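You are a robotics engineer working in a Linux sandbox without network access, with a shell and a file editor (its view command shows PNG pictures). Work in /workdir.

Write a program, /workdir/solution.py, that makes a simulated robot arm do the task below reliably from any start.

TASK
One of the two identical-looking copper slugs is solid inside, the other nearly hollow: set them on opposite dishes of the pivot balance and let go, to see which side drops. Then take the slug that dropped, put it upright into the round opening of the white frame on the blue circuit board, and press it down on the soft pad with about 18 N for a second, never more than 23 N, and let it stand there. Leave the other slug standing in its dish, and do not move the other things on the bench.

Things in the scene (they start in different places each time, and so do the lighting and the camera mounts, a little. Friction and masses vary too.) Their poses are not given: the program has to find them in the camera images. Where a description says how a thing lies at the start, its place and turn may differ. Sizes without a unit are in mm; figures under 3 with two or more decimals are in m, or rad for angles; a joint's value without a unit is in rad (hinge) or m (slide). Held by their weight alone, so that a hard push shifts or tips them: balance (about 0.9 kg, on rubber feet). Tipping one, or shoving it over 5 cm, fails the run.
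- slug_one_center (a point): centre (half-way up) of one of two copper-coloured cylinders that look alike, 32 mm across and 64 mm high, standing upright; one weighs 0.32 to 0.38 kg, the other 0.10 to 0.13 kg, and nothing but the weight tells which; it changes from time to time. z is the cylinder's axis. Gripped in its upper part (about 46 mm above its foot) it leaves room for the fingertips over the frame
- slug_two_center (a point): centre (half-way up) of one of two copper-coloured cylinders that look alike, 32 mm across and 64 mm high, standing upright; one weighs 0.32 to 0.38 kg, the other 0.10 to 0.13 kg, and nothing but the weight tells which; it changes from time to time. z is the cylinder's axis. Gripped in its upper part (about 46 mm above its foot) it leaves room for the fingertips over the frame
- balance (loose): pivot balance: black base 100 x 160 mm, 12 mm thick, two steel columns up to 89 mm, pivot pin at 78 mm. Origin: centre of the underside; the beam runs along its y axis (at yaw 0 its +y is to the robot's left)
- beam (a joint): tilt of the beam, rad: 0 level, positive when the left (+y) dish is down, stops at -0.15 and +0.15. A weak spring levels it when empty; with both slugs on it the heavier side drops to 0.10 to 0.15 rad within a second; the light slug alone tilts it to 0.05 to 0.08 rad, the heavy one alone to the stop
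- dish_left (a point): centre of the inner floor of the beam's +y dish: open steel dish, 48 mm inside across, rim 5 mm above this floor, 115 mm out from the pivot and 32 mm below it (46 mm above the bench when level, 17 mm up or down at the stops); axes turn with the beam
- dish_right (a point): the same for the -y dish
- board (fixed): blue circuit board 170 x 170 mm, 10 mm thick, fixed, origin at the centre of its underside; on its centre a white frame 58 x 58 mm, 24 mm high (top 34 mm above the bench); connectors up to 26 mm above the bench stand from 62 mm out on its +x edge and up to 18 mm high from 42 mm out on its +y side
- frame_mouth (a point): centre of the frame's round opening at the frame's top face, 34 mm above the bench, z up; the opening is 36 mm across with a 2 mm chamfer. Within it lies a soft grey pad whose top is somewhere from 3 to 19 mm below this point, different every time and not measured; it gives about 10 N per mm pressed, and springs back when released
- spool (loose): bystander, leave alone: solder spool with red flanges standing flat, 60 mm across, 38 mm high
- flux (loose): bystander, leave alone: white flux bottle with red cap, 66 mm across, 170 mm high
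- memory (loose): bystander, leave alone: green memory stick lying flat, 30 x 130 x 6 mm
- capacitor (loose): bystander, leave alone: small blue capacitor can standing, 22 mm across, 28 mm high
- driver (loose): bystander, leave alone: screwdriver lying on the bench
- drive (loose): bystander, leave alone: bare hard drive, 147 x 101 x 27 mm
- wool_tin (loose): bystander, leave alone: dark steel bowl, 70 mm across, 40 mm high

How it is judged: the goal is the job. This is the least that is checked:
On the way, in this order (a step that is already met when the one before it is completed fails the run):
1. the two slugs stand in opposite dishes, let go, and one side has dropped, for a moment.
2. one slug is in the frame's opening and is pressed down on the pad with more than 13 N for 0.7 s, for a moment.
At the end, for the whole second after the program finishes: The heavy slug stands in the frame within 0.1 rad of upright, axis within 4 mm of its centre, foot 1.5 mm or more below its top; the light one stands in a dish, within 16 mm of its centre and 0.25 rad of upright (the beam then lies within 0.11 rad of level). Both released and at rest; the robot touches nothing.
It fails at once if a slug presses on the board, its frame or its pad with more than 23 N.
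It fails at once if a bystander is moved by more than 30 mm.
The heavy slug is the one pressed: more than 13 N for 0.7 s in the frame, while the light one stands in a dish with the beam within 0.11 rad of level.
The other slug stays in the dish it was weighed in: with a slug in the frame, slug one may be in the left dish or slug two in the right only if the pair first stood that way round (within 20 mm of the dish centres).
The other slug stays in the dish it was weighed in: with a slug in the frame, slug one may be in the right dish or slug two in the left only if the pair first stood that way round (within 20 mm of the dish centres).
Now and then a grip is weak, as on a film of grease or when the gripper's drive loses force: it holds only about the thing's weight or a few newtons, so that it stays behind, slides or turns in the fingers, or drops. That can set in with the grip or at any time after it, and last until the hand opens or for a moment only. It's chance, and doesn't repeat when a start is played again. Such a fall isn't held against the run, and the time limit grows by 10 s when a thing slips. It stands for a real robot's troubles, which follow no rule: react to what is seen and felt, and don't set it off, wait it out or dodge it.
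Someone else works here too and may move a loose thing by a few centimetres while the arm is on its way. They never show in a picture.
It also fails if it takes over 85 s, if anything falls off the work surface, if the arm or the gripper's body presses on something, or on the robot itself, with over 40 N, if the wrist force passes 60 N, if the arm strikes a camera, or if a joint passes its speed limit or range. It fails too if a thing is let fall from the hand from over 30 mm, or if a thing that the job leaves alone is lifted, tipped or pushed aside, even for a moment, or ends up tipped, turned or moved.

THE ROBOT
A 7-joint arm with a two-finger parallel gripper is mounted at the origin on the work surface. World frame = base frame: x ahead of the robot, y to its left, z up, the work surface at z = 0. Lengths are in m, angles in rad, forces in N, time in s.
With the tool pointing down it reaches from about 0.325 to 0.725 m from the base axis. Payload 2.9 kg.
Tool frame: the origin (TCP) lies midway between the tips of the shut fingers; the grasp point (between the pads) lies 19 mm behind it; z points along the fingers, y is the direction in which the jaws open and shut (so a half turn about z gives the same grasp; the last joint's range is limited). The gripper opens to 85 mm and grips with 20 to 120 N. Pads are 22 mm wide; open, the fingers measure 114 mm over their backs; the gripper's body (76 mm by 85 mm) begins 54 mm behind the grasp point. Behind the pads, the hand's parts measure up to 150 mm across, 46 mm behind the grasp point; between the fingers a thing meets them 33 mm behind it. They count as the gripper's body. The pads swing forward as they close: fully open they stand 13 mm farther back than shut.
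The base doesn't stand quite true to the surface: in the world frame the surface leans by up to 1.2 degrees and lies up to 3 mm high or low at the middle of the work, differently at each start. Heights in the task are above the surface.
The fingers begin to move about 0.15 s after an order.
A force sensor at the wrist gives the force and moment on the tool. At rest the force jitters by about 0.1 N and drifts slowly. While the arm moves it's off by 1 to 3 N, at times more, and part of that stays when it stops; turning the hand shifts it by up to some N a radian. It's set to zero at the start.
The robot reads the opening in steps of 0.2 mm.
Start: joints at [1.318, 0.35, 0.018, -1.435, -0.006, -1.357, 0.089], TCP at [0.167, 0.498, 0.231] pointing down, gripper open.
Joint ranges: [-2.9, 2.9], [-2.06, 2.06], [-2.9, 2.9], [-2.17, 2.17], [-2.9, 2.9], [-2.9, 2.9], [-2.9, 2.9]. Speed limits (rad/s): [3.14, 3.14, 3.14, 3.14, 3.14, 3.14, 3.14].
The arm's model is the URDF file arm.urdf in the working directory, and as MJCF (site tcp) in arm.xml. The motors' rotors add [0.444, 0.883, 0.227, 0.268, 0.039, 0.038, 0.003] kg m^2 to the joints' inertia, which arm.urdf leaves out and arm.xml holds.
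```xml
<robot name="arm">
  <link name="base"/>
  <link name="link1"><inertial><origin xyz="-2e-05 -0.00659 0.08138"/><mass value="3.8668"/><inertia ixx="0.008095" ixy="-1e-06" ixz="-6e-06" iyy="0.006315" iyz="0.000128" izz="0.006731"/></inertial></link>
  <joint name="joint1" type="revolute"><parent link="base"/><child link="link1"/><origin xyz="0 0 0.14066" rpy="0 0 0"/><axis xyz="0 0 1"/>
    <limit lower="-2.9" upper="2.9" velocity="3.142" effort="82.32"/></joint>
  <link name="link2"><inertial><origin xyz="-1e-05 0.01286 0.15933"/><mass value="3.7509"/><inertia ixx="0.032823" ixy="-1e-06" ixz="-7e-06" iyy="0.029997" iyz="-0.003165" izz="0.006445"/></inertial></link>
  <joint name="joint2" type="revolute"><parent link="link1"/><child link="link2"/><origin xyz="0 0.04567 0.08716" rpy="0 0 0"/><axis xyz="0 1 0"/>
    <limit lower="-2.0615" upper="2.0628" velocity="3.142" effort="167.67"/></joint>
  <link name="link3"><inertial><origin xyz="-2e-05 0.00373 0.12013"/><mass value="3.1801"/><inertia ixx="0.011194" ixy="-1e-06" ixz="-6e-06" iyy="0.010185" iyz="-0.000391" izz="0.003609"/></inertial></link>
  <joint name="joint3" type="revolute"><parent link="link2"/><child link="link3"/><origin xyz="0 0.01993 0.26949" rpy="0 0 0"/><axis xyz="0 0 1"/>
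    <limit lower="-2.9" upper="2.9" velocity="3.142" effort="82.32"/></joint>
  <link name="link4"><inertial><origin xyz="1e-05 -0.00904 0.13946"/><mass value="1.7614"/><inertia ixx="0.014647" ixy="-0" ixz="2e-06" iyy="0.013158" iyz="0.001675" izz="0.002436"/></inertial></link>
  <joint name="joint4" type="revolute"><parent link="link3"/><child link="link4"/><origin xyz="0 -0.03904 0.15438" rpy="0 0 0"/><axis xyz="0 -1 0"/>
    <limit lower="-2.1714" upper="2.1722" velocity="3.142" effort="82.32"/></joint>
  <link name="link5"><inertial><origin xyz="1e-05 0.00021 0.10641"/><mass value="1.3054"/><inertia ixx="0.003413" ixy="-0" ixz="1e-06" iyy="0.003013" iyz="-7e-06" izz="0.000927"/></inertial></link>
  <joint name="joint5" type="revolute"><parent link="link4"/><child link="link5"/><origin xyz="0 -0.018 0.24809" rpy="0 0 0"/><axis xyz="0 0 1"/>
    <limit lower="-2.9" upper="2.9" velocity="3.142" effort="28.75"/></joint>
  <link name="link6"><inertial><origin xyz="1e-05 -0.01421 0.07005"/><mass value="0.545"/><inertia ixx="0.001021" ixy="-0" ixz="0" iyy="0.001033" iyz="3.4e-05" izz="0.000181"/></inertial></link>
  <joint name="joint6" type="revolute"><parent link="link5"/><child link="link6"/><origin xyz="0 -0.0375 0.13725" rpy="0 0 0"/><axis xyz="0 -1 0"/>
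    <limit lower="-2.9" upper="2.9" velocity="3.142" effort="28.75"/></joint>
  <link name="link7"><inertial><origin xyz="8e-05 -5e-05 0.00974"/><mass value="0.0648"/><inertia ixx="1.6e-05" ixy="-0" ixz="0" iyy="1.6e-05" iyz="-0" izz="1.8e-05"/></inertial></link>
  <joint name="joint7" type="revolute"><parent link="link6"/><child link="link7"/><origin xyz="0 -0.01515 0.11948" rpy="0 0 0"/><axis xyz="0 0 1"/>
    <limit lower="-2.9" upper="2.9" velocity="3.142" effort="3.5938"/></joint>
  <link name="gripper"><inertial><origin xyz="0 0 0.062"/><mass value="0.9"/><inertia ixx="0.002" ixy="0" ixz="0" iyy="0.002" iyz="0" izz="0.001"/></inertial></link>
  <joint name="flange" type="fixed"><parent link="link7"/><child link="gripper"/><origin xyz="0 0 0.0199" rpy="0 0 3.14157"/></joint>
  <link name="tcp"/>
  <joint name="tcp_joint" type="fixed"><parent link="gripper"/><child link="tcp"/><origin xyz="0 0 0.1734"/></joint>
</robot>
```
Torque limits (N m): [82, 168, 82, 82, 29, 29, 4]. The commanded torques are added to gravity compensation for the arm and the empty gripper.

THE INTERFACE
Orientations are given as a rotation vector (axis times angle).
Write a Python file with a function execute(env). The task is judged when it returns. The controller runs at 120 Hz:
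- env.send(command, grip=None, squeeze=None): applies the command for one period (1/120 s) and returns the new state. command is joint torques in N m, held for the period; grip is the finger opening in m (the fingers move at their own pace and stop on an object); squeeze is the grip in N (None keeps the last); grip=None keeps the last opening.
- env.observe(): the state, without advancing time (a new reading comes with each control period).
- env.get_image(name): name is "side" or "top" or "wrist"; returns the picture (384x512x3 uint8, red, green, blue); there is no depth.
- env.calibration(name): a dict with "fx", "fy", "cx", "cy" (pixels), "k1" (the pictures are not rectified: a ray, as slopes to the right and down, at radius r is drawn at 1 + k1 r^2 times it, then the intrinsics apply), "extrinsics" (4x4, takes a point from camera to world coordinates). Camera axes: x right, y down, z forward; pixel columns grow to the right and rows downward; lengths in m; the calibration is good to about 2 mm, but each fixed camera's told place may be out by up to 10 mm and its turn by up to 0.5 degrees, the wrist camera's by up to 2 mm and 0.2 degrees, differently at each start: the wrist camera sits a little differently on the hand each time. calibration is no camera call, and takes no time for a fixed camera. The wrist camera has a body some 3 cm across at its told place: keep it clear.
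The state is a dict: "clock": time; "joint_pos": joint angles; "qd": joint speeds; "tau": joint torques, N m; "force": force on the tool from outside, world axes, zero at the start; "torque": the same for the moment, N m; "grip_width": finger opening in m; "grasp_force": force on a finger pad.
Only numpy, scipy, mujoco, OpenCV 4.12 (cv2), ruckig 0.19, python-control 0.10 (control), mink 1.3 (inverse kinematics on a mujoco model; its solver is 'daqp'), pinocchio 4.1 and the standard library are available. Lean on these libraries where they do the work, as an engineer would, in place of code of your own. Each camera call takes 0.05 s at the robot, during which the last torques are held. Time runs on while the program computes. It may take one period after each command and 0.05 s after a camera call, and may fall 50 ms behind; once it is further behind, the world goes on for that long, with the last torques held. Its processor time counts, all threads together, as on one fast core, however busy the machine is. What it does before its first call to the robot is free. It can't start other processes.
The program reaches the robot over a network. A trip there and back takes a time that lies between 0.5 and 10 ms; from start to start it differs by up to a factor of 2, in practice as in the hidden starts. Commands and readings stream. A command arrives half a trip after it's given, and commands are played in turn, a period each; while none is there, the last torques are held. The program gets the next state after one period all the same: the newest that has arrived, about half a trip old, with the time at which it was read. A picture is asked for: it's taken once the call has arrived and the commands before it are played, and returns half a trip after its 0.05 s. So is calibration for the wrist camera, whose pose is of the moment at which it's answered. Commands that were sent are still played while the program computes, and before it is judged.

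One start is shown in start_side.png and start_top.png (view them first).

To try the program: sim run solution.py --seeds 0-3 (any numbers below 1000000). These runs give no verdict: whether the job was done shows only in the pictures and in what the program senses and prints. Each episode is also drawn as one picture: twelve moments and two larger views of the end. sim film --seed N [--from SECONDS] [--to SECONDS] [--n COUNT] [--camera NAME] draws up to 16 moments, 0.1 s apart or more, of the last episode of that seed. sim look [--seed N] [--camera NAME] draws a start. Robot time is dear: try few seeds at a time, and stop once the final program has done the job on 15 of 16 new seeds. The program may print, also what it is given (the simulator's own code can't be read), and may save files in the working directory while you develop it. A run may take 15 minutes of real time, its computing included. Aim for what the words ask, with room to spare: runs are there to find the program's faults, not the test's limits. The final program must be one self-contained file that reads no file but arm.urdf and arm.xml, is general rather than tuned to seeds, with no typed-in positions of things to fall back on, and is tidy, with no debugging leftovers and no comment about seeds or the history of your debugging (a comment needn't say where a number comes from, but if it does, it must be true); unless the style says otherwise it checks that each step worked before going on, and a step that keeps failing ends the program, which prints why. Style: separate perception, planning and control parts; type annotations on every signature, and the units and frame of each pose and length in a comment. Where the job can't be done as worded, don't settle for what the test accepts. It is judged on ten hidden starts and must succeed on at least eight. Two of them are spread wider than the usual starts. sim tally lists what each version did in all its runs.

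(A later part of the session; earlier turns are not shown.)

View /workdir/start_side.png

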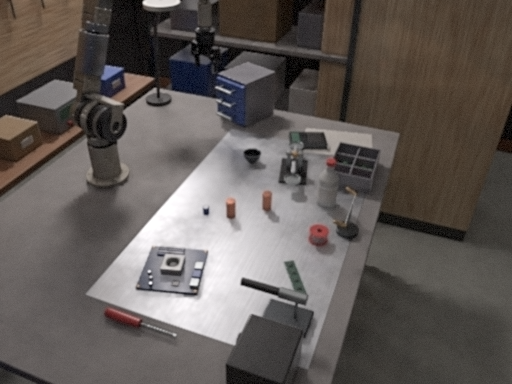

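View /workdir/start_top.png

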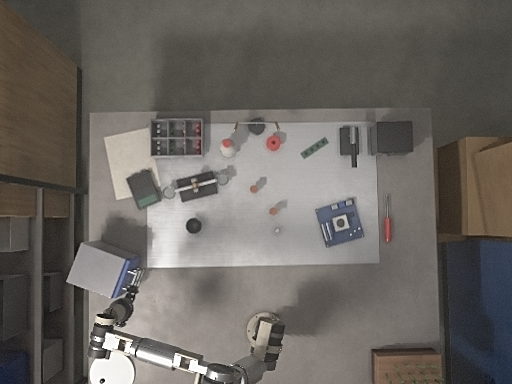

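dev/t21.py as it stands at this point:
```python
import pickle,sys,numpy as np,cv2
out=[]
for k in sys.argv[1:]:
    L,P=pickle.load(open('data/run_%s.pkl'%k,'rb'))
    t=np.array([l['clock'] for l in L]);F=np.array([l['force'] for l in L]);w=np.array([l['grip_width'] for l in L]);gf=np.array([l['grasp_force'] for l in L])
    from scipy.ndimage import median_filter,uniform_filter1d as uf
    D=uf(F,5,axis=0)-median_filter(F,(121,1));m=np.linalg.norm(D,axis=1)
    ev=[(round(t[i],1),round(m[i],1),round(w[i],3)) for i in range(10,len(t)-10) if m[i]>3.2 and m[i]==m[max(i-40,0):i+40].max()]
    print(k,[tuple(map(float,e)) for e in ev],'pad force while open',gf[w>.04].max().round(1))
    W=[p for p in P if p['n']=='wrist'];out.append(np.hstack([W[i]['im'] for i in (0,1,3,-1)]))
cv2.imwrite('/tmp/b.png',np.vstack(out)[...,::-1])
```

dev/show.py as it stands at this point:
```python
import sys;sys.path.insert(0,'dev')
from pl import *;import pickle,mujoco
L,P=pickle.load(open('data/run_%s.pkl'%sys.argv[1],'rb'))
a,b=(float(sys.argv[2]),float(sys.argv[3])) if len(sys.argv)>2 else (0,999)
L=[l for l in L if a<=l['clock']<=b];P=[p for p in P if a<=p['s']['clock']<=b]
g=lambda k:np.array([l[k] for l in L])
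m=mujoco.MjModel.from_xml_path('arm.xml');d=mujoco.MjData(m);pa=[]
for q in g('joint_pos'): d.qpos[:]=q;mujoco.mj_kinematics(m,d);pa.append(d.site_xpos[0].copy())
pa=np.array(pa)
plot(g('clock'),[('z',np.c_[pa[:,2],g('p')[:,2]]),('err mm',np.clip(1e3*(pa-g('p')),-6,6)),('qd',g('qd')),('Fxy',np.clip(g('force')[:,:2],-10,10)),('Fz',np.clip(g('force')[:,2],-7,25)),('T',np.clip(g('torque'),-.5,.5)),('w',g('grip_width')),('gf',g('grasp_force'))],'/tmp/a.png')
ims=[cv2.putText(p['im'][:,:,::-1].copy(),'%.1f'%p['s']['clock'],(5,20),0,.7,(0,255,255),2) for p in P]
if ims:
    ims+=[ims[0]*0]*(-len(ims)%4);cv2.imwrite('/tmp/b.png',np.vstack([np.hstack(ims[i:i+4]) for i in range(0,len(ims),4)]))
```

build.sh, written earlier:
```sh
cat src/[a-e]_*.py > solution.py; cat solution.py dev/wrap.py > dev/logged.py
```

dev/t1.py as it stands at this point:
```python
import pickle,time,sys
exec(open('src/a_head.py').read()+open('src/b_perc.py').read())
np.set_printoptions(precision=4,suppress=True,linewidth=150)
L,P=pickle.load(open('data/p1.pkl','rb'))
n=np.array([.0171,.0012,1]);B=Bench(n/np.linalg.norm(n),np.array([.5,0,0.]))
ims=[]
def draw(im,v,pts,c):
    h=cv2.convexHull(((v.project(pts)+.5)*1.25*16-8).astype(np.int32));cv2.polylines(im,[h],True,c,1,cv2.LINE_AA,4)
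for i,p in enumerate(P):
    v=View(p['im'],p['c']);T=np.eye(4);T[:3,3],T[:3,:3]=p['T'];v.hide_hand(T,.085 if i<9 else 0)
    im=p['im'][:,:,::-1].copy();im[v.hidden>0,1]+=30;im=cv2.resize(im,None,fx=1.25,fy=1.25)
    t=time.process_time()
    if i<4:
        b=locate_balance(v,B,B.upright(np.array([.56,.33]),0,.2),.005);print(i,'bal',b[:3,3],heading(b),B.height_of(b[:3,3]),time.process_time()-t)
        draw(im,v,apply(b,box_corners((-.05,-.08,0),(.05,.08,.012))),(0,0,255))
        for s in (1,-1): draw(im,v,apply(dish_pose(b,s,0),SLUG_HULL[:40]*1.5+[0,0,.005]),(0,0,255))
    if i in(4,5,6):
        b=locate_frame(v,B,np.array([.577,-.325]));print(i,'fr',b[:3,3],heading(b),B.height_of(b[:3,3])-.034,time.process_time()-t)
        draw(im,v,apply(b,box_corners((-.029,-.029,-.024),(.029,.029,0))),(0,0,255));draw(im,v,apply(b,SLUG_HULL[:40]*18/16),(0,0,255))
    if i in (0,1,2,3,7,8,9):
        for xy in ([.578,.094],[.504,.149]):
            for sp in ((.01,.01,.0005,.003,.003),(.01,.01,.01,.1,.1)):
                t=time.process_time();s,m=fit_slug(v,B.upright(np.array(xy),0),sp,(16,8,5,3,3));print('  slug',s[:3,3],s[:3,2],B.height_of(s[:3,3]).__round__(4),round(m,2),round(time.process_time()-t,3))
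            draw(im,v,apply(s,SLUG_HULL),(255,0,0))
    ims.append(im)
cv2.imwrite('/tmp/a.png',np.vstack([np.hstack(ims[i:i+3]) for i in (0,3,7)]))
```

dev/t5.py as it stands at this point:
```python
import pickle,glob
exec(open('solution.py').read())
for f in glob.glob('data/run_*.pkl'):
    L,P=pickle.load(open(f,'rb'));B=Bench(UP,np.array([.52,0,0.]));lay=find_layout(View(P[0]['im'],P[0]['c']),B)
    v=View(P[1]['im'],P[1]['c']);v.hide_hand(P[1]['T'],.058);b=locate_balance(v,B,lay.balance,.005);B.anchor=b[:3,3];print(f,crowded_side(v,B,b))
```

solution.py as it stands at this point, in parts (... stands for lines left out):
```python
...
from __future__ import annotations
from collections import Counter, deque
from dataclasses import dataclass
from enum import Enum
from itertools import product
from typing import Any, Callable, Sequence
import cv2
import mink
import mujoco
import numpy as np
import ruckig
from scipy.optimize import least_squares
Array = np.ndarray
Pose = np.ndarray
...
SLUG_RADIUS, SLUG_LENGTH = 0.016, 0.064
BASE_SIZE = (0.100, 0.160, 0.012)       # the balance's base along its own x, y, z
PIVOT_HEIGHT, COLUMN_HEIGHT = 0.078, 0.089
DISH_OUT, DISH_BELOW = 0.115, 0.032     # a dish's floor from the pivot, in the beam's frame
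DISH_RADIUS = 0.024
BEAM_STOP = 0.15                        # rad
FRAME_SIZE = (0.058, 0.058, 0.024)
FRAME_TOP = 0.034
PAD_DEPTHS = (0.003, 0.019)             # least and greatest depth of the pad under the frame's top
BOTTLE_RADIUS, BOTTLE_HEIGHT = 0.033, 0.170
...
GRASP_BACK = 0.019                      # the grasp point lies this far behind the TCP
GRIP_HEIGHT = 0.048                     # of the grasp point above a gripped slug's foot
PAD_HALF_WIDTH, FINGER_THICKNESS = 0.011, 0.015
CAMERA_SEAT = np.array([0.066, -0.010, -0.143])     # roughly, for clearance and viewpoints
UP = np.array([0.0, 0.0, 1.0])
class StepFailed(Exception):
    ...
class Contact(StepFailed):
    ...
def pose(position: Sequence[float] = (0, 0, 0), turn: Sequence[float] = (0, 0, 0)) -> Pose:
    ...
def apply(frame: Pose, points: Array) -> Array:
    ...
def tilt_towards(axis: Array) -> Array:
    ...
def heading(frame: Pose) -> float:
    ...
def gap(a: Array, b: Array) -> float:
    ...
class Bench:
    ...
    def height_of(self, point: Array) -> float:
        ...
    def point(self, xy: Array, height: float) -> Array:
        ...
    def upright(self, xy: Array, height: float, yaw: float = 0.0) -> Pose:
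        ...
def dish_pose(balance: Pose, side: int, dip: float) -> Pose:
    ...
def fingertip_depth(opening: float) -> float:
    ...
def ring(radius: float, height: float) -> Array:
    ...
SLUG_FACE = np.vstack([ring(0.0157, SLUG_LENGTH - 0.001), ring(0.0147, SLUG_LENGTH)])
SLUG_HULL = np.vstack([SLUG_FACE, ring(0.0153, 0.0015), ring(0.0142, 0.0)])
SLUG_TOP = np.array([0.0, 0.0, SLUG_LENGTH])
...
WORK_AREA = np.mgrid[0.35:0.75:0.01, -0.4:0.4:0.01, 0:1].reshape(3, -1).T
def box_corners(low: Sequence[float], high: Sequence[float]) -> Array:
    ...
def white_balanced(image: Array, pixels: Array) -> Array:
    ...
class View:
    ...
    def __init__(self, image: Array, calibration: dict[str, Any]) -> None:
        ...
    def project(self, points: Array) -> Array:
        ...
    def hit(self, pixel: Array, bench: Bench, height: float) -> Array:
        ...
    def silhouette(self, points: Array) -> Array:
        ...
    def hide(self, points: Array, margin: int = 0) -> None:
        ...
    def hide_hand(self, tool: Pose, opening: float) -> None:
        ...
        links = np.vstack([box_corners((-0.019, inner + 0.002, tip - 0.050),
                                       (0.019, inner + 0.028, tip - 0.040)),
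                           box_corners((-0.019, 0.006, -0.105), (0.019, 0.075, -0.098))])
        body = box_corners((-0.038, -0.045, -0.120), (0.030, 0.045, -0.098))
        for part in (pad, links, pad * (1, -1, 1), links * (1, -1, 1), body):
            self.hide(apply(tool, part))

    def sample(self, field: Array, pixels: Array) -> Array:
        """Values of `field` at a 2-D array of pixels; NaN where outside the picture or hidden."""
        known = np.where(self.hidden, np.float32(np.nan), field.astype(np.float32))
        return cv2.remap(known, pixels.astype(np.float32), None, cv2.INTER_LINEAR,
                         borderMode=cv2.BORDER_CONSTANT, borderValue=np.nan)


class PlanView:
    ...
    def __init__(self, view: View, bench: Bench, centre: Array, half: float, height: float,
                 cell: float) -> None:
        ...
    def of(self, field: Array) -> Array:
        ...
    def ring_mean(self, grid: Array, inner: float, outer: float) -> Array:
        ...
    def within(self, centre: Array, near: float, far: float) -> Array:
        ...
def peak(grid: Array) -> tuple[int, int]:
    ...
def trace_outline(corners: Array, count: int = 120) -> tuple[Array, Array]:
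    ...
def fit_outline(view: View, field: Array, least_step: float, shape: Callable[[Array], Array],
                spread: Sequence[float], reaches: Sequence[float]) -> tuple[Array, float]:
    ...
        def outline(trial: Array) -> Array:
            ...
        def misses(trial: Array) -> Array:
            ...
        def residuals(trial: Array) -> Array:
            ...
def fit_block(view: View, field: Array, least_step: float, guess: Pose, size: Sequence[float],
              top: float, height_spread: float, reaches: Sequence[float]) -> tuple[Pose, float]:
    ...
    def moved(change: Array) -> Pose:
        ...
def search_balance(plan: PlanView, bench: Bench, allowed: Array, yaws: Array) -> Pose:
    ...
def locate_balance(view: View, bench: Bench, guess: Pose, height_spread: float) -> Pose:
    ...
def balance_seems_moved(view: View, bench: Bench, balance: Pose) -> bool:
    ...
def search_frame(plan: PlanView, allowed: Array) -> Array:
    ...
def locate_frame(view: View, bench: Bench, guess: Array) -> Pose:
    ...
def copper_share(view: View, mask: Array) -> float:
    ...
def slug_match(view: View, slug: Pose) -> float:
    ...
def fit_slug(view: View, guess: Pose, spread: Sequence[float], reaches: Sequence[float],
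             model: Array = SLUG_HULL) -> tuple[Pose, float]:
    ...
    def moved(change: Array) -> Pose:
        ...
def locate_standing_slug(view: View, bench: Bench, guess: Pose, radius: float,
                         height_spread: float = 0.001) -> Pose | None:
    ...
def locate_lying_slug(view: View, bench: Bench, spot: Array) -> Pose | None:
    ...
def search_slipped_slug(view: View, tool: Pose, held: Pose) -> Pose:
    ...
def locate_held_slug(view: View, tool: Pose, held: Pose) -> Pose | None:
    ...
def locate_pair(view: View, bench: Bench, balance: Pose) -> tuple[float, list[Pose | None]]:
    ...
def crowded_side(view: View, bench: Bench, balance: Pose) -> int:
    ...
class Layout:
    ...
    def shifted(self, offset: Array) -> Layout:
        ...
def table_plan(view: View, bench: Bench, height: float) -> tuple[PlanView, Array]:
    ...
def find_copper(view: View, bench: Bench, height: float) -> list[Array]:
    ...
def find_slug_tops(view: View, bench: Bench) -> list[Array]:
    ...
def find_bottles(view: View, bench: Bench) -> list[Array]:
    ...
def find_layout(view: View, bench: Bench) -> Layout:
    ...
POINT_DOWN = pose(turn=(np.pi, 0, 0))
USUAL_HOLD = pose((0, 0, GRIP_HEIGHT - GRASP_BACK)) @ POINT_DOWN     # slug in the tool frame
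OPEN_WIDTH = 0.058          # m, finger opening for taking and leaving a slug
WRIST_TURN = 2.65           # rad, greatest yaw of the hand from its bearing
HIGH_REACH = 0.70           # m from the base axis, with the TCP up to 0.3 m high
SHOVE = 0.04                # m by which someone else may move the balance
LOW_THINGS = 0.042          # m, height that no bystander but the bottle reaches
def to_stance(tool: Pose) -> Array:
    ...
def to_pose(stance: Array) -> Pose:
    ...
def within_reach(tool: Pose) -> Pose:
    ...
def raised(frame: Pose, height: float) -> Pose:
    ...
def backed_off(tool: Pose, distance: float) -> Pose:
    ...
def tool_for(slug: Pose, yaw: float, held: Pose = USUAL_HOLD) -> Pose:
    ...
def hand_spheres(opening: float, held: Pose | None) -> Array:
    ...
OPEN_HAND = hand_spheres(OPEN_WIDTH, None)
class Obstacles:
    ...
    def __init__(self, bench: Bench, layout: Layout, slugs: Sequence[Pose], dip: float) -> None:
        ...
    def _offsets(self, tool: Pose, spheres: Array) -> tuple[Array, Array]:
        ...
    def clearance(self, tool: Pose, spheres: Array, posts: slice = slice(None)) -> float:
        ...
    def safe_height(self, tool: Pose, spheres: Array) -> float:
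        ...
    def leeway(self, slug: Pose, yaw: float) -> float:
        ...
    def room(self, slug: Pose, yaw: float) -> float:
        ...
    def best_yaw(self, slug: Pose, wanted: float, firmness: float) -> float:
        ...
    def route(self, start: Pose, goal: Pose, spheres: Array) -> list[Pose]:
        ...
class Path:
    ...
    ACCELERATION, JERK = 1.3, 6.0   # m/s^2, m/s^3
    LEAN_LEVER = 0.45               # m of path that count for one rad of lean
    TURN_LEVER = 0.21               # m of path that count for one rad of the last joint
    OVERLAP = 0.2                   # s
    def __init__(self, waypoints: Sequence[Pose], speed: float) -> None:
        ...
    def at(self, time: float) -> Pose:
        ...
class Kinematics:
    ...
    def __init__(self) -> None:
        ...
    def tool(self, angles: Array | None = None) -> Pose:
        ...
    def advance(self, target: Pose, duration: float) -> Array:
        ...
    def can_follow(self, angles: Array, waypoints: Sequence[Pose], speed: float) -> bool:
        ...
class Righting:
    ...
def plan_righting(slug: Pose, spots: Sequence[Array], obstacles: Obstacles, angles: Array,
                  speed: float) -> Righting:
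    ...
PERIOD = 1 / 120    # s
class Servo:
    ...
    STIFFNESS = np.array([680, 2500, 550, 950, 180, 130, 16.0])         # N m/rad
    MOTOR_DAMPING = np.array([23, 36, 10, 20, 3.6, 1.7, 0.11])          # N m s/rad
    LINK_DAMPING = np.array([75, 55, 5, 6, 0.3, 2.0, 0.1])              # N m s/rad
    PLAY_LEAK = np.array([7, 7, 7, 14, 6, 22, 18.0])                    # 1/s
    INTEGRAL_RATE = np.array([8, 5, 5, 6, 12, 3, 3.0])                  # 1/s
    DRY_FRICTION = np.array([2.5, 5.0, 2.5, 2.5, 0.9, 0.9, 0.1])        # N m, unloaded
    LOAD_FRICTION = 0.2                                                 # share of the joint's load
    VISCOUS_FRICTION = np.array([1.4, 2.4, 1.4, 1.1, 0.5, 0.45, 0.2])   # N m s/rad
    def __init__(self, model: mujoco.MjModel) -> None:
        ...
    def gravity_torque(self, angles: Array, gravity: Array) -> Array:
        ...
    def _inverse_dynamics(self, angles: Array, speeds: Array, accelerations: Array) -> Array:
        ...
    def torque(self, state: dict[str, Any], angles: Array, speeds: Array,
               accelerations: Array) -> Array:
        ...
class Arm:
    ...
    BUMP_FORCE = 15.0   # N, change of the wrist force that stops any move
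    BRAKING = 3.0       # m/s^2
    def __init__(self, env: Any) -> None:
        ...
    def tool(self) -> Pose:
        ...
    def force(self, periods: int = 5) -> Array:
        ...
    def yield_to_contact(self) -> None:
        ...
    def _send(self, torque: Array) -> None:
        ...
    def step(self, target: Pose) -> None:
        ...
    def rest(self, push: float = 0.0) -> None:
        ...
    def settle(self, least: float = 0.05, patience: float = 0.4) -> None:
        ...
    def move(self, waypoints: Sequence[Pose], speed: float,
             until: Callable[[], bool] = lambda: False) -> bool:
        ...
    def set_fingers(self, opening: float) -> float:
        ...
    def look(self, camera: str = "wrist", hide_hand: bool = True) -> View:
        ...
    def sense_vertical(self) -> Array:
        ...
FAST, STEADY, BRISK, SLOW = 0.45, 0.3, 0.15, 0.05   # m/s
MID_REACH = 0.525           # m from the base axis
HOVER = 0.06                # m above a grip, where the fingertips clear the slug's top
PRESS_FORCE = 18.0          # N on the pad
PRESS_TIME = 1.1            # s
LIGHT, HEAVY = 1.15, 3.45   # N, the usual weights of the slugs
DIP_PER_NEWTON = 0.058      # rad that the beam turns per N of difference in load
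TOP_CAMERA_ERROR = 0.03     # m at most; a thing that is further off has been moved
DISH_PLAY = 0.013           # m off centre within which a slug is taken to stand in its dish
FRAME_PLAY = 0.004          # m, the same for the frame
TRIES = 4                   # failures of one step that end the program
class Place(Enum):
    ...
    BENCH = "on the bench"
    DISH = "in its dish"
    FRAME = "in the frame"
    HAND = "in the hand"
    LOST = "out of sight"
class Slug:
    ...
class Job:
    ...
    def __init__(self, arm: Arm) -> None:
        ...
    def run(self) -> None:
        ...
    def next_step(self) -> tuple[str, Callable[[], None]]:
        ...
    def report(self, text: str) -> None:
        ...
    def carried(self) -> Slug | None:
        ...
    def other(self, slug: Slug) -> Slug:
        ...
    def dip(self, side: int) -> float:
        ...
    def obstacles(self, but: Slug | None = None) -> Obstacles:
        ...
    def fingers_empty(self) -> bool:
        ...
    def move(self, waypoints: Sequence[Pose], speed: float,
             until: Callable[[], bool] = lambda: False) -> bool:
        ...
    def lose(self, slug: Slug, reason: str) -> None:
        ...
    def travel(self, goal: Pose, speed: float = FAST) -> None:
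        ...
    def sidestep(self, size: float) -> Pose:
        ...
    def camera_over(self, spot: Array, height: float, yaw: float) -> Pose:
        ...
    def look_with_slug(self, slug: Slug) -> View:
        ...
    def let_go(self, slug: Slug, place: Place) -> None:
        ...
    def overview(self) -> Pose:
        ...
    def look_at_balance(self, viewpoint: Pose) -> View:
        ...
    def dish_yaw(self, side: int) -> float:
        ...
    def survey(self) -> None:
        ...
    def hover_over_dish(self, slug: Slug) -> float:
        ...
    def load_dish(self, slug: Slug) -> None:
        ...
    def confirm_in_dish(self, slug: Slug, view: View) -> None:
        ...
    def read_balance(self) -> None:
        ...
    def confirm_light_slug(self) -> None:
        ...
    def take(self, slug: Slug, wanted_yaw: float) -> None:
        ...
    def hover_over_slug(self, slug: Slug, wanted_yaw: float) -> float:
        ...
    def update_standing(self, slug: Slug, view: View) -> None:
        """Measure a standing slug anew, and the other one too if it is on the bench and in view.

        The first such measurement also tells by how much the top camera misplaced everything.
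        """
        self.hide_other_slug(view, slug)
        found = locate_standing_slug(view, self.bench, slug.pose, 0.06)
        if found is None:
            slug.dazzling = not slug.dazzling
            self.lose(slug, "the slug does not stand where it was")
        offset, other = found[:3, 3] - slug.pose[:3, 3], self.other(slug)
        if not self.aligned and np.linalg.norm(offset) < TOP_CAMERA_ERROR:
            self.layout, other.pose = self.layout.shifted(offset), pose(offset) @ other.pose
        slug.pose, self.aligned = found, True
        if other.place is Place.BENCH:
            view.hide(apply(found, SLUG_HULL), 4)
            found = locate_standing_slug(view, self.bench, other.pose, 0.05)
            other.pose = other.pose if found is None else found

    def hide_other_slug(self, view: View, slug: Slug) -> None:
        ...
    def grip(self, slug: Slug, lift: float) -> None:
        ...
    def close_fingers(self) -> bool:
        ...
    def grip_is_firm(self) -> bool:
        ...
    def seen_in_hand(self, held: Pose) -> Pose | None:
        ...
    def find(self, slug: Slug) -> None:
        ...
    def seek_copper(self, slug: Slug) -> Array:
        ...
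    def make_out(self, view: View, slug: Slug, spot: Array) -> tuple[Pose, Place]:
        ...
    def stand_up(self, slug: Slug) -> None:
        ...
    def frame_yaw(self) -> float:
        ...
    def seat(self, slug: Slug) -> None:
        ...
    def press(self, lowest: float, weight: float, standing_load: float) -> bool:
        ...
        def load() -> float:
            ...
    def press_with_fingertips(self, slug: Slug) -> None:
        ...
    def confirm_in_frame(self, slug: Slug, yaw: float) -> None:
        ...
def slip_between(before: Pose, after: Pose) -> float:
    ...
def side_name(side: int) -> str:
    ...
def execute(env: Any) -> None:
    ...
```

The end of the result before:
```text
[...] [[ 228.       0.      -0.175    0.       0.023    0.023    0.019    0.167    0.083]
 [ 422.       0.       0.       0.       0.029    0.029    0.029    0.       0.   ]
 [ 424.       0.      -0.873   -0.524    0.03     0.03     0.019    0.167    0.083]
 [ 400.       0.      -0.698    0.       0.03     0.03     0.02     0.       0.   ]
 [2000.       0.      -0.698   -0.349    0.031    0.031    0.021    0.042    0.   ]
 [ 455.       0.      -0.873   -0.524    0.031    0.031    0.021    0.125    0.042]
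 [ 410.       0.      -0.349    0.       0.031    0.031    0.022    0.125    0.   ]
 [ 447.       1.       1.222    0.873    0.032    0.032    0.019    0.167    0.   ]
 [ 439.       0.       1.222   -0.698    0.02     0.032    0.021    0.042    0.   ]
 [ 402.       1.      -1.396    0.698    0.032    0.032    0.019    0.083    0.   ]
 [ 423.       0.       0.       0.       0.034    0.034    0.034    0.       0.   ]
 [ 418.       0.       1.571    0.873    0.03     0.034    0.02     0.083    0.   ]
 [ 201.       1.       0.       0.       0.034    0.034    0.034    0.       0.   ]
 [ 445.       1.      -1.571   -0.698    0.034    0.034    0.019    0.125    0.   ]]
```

```bash
cd /workdir && sim run dev/logged.py --seeds 3005; cat > dev/inj_blind.py <<'E'

_n=Counter()
_us=Job.update_standing
def _update(self,slug,view):
    if slug.place is Place.DISH and not _n['dish']:
        _n['dish']=1;print('INJECT blind dish');view.copper[:]=0
    _us(self,slug,view)
Job.update_standing=_update
_sh=Job.seen_in_hand
def _seen(self,held):
    _n['held']+=1
    if _n['held']==1: print('INJECT blind hand');return None
    return _sh(self,held)
Job.seen_in_hand=_seen
_lp=locate_pair
def locate_pair(v,b,bal):
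    _n['pair']+=1
    if _n['pair']==1: print('INJECT level beam');return 0.0,_lp(v,b,bal)[1]
    return _lp(v,b,bal)
E
cat solution.py dev/inj_blind.py dev/wrap.py > dev/blind.py; sim run dev/blind.py --seeds 228
```

```text
seed 3005: ran (59.18 s, 1.07 s of it while the program computed)
  peaks (forces smoothed over 0.04 s; joint_speed as a share of its limit): {'wrist_N': 15.18, 'joint_speed': 0.69}; upsets: ['balance was moved 35 mm at 3.3 s']
  printed:
     10.0 s  took a slug on the bench; it feels like 3.2 N
     17.7 s  a slug stands in the left dish, 1 mm off centre
     20.9 s  could not load the right dish: the slug does not stand where it was
     24.6 s  the slug stands on the bench
     29.9 s  took a slug on the bench; it feels like 1.4 N
     36.8 s  a slug stands in the right dish, 1 mm off centre
     38.9 s  the left side has dropped, by 0.13 rad
     44.0 s  took a slug in its dish; it feels like 3.6 N
     54.0 s  pressed with 17.2 to 17.6 N for 1.1 s
     55.9 s  the slug stands in the frame, 0.6 mm off centre
     57.7 s  a slug stands in the right dish, 1 mm off centre
     57.7 s  done
    log 98455
seed 3005 drawn, picture: /workdir/pics/film_38_3005.png
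1 run
seed 228: ran (63.46 s, 0.82 s of it while the program computed)
  peaks (forces smoothed over 0.04 s; joint_speed as a share of its limit): {'wrist_N': 15.27, 'joint_speed': 0.75}
  printed:
    INJECT blind hand
     10.8 s  took a slug on the bench; it feels like 3.9 N
     17.7 s  a slug stands in the left dish, 1 mm off centre
     28.5 s  took a slug on the bench; it feels like 1.3 N
     34.9 s  a slug stands in the right dish, 1 mm off centre
    INJECT level beam
     37.0 s  could not read the balance: neither side has dropped
     38.0 s  the left side has dropped, by 0.15 rad
    INJECT blind dish
     40.1 s  could not seat the heavy slug: the slug does not stand where it was
     43.8 s  the slug stands in its dish
     48.0 s  took a slug in its dish; it feels like 4.1 N
     58.0 s  pressed with 17.4 to 18.0 N for 1.1 s
     59.9 s  the slug stands in the frame, 0.6 mm off centre
     62.0 s  a slug stands in the right dish, 2 mm off centre
     62.0 s  done
    log 9381
seed 228 drawn, picture: /workdir/pics/film_39_228.png
1 run
```

```bash
cd /workdir && python dev/t21.py 98455 9381; python dev/show.py 98455 0 29
```

View /tmp/b.png

```text
98455 [(9.2, 4.5, 0.031), (16.5, 4.9, 0.031), (29.1, 4.1, 0.031)] pad force while open 0.0
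9381 [(10.0, 6.0, 0.03), (16.5, 8.0, 0.03)] pad force while open 0.0
```

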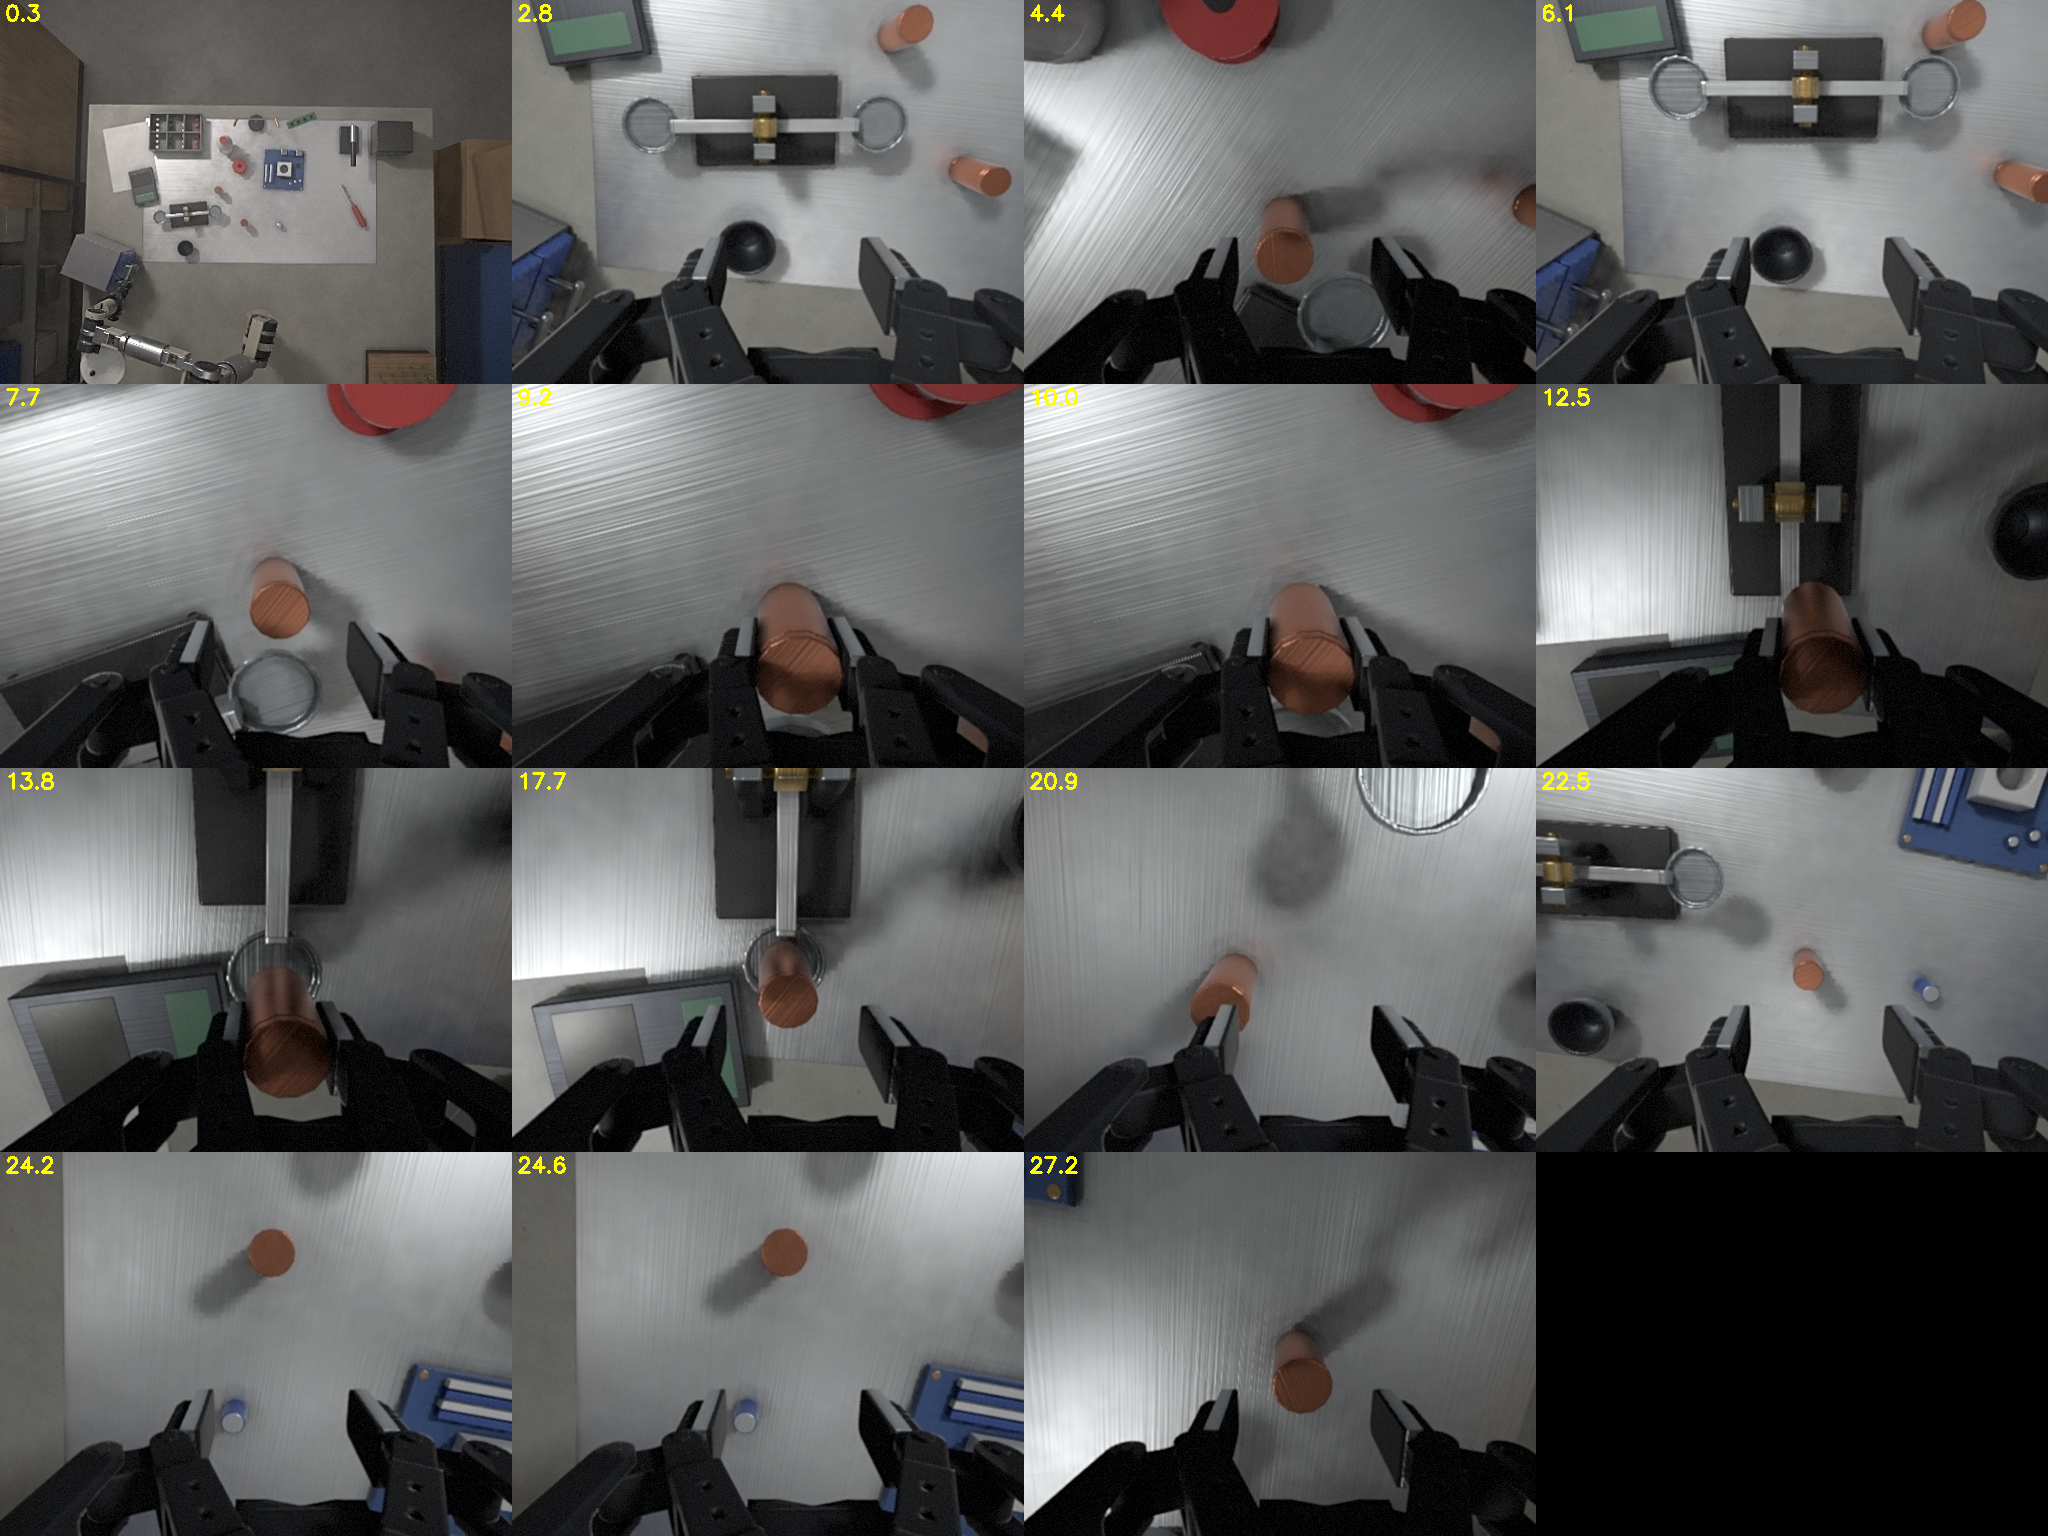

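```bash
cd /workdir && python - <<'E'
def edit(f,pairs):
    s=open(f).read()
    for a,b in pairs:
        assert s.count(a)==1,(f,s.count(a),a)
        s=s.replace(a,b)
    open(f,'w').write(s)
edit('src/b_perc.py',[('''    def sample(self''','''    def shows(self, points: Array) -> bool:
        """Whether all the world points (m) lie in the picture and are not hidden."""
        return bool(np.isfinite(self.sample(self.grey, self.project(points)[None])).all())

    def sample(self''')])
edit('src/e_task.py',[("        if other.place is Place.BENCH:\n            view.hide","        if other.place is Place.BENCH and view.shows(apply(other.pose, SLUG_FACE)):\n            view.hide")])
E
sh build.sh; cat > dev/t23.py <<'E'
import pickle,glob
exec(open('solution.py').read())
np.set_printoptions(precision=1,suppress=True,linewidth=200)
for f in sorted(glob.glob('data/run_*.pkl')):
    L,P=pickle.load(open(f,'rb'));m=Servo(mujoco.MjModel.from_xml_path('arm.xml'))
    A=np.transpose([m.gravity_torque(L[20]['joint_pos'],a) for a in np.eye(3)]);g=np.linalg.lstsq(A,np.mean([l['tau'] for l in L[6:24]],0),rcond=None)[0]
    B=Bench(-g/np.linalg.norm(g),np.array([.52,0,0.]));lay=find_layout(View(P[0]['im'],P[0]['c']),B)
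    def V(p): v=View(p['im'],p['c']);v.hide_hand(p['T'],p['s']['grip_width']);return v
    B.anchor=locate_balance(V(P[1]),B,lay.balance,.003)[:3,3]
    a,b=sorted(lay.slugs,key=lambda s:-s[1]);v=V(P[2]);s=locate_standing_slug(v,B,B.upright(a,0),.06)
    if s is None: print(f,'none');continue
    o=B.upright(b[:2]+s[:2,3]-a[:2],0);sh=v.shows(apply(o,SLUG_FACE));v.hide(apply(s,SLUG_HULL),4);r=locate_standing_slug(v,B,o,.05)
    print(f,'offset',(s[:2,3]-a[:2])*1e3,'other in view',sh,None if r is None else (r-o)[:2,3]*1e3)
E
python dev/t23.py; awk 'length>100{print FILENAME": "FNR": "length}' solution.py
```

```text
data/run_10398.pkl offset [  7.8 -18.4] other in view True [ 1.7 -0.5]
data/run_27257.pkl offset [-1.7  0.1] other in view False None
data/run_2863.pkl offset [-7.  -0.8] other in view True [ 1.7 -4. ]
data/run_28828.pkl offset [-11.3   4.3] other in view True [ 1.4 -1.1]
data/run_33712.pkl offset [6.3 2.4] other in view False None
data/run_53329.pkl offset [1.1 7.8] other in view False None
data/run_54898.pkl offset [  1.5 -11.1] other in view True [1.6 2. ]
data/run_56274.pkl offset [ 4.1 19.8] other in view False None
data/run_59071.pkl offset [-0.7  8.8] other in view False None
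data/run_65651.pkl offset [0.7 7. ] other in view False None
data/run_72306.pkl offset [-10.    2.4] other in view False [-2.2 -4.3]
data/run_75394.pkl offset [21.3  8.6] other in view False None
data/run_7661.pkl offset [ 6.3 -0.3] other in view False None
data/run_87607.pkl offset [-11.8  14.8] other in view False None
data/run_9381.pkl offset [4.1 2.1] other in view False None
data/run_93830.pkl offset [-1.4 10.5] other in view False None
data/run_95109.pkl offset [-0.  12.4] other in view False [ 2.3 -0.5]
data/run_96613.pkl offset [ 5.9 -2.9] other in view False None
data/run_98455.pkl offset [-3.4 18.4] other in view False [44.2  5.7]
data/run_9985.pkl offset [-1.7 17.2] other in view True [-0.5 -2.5]
```

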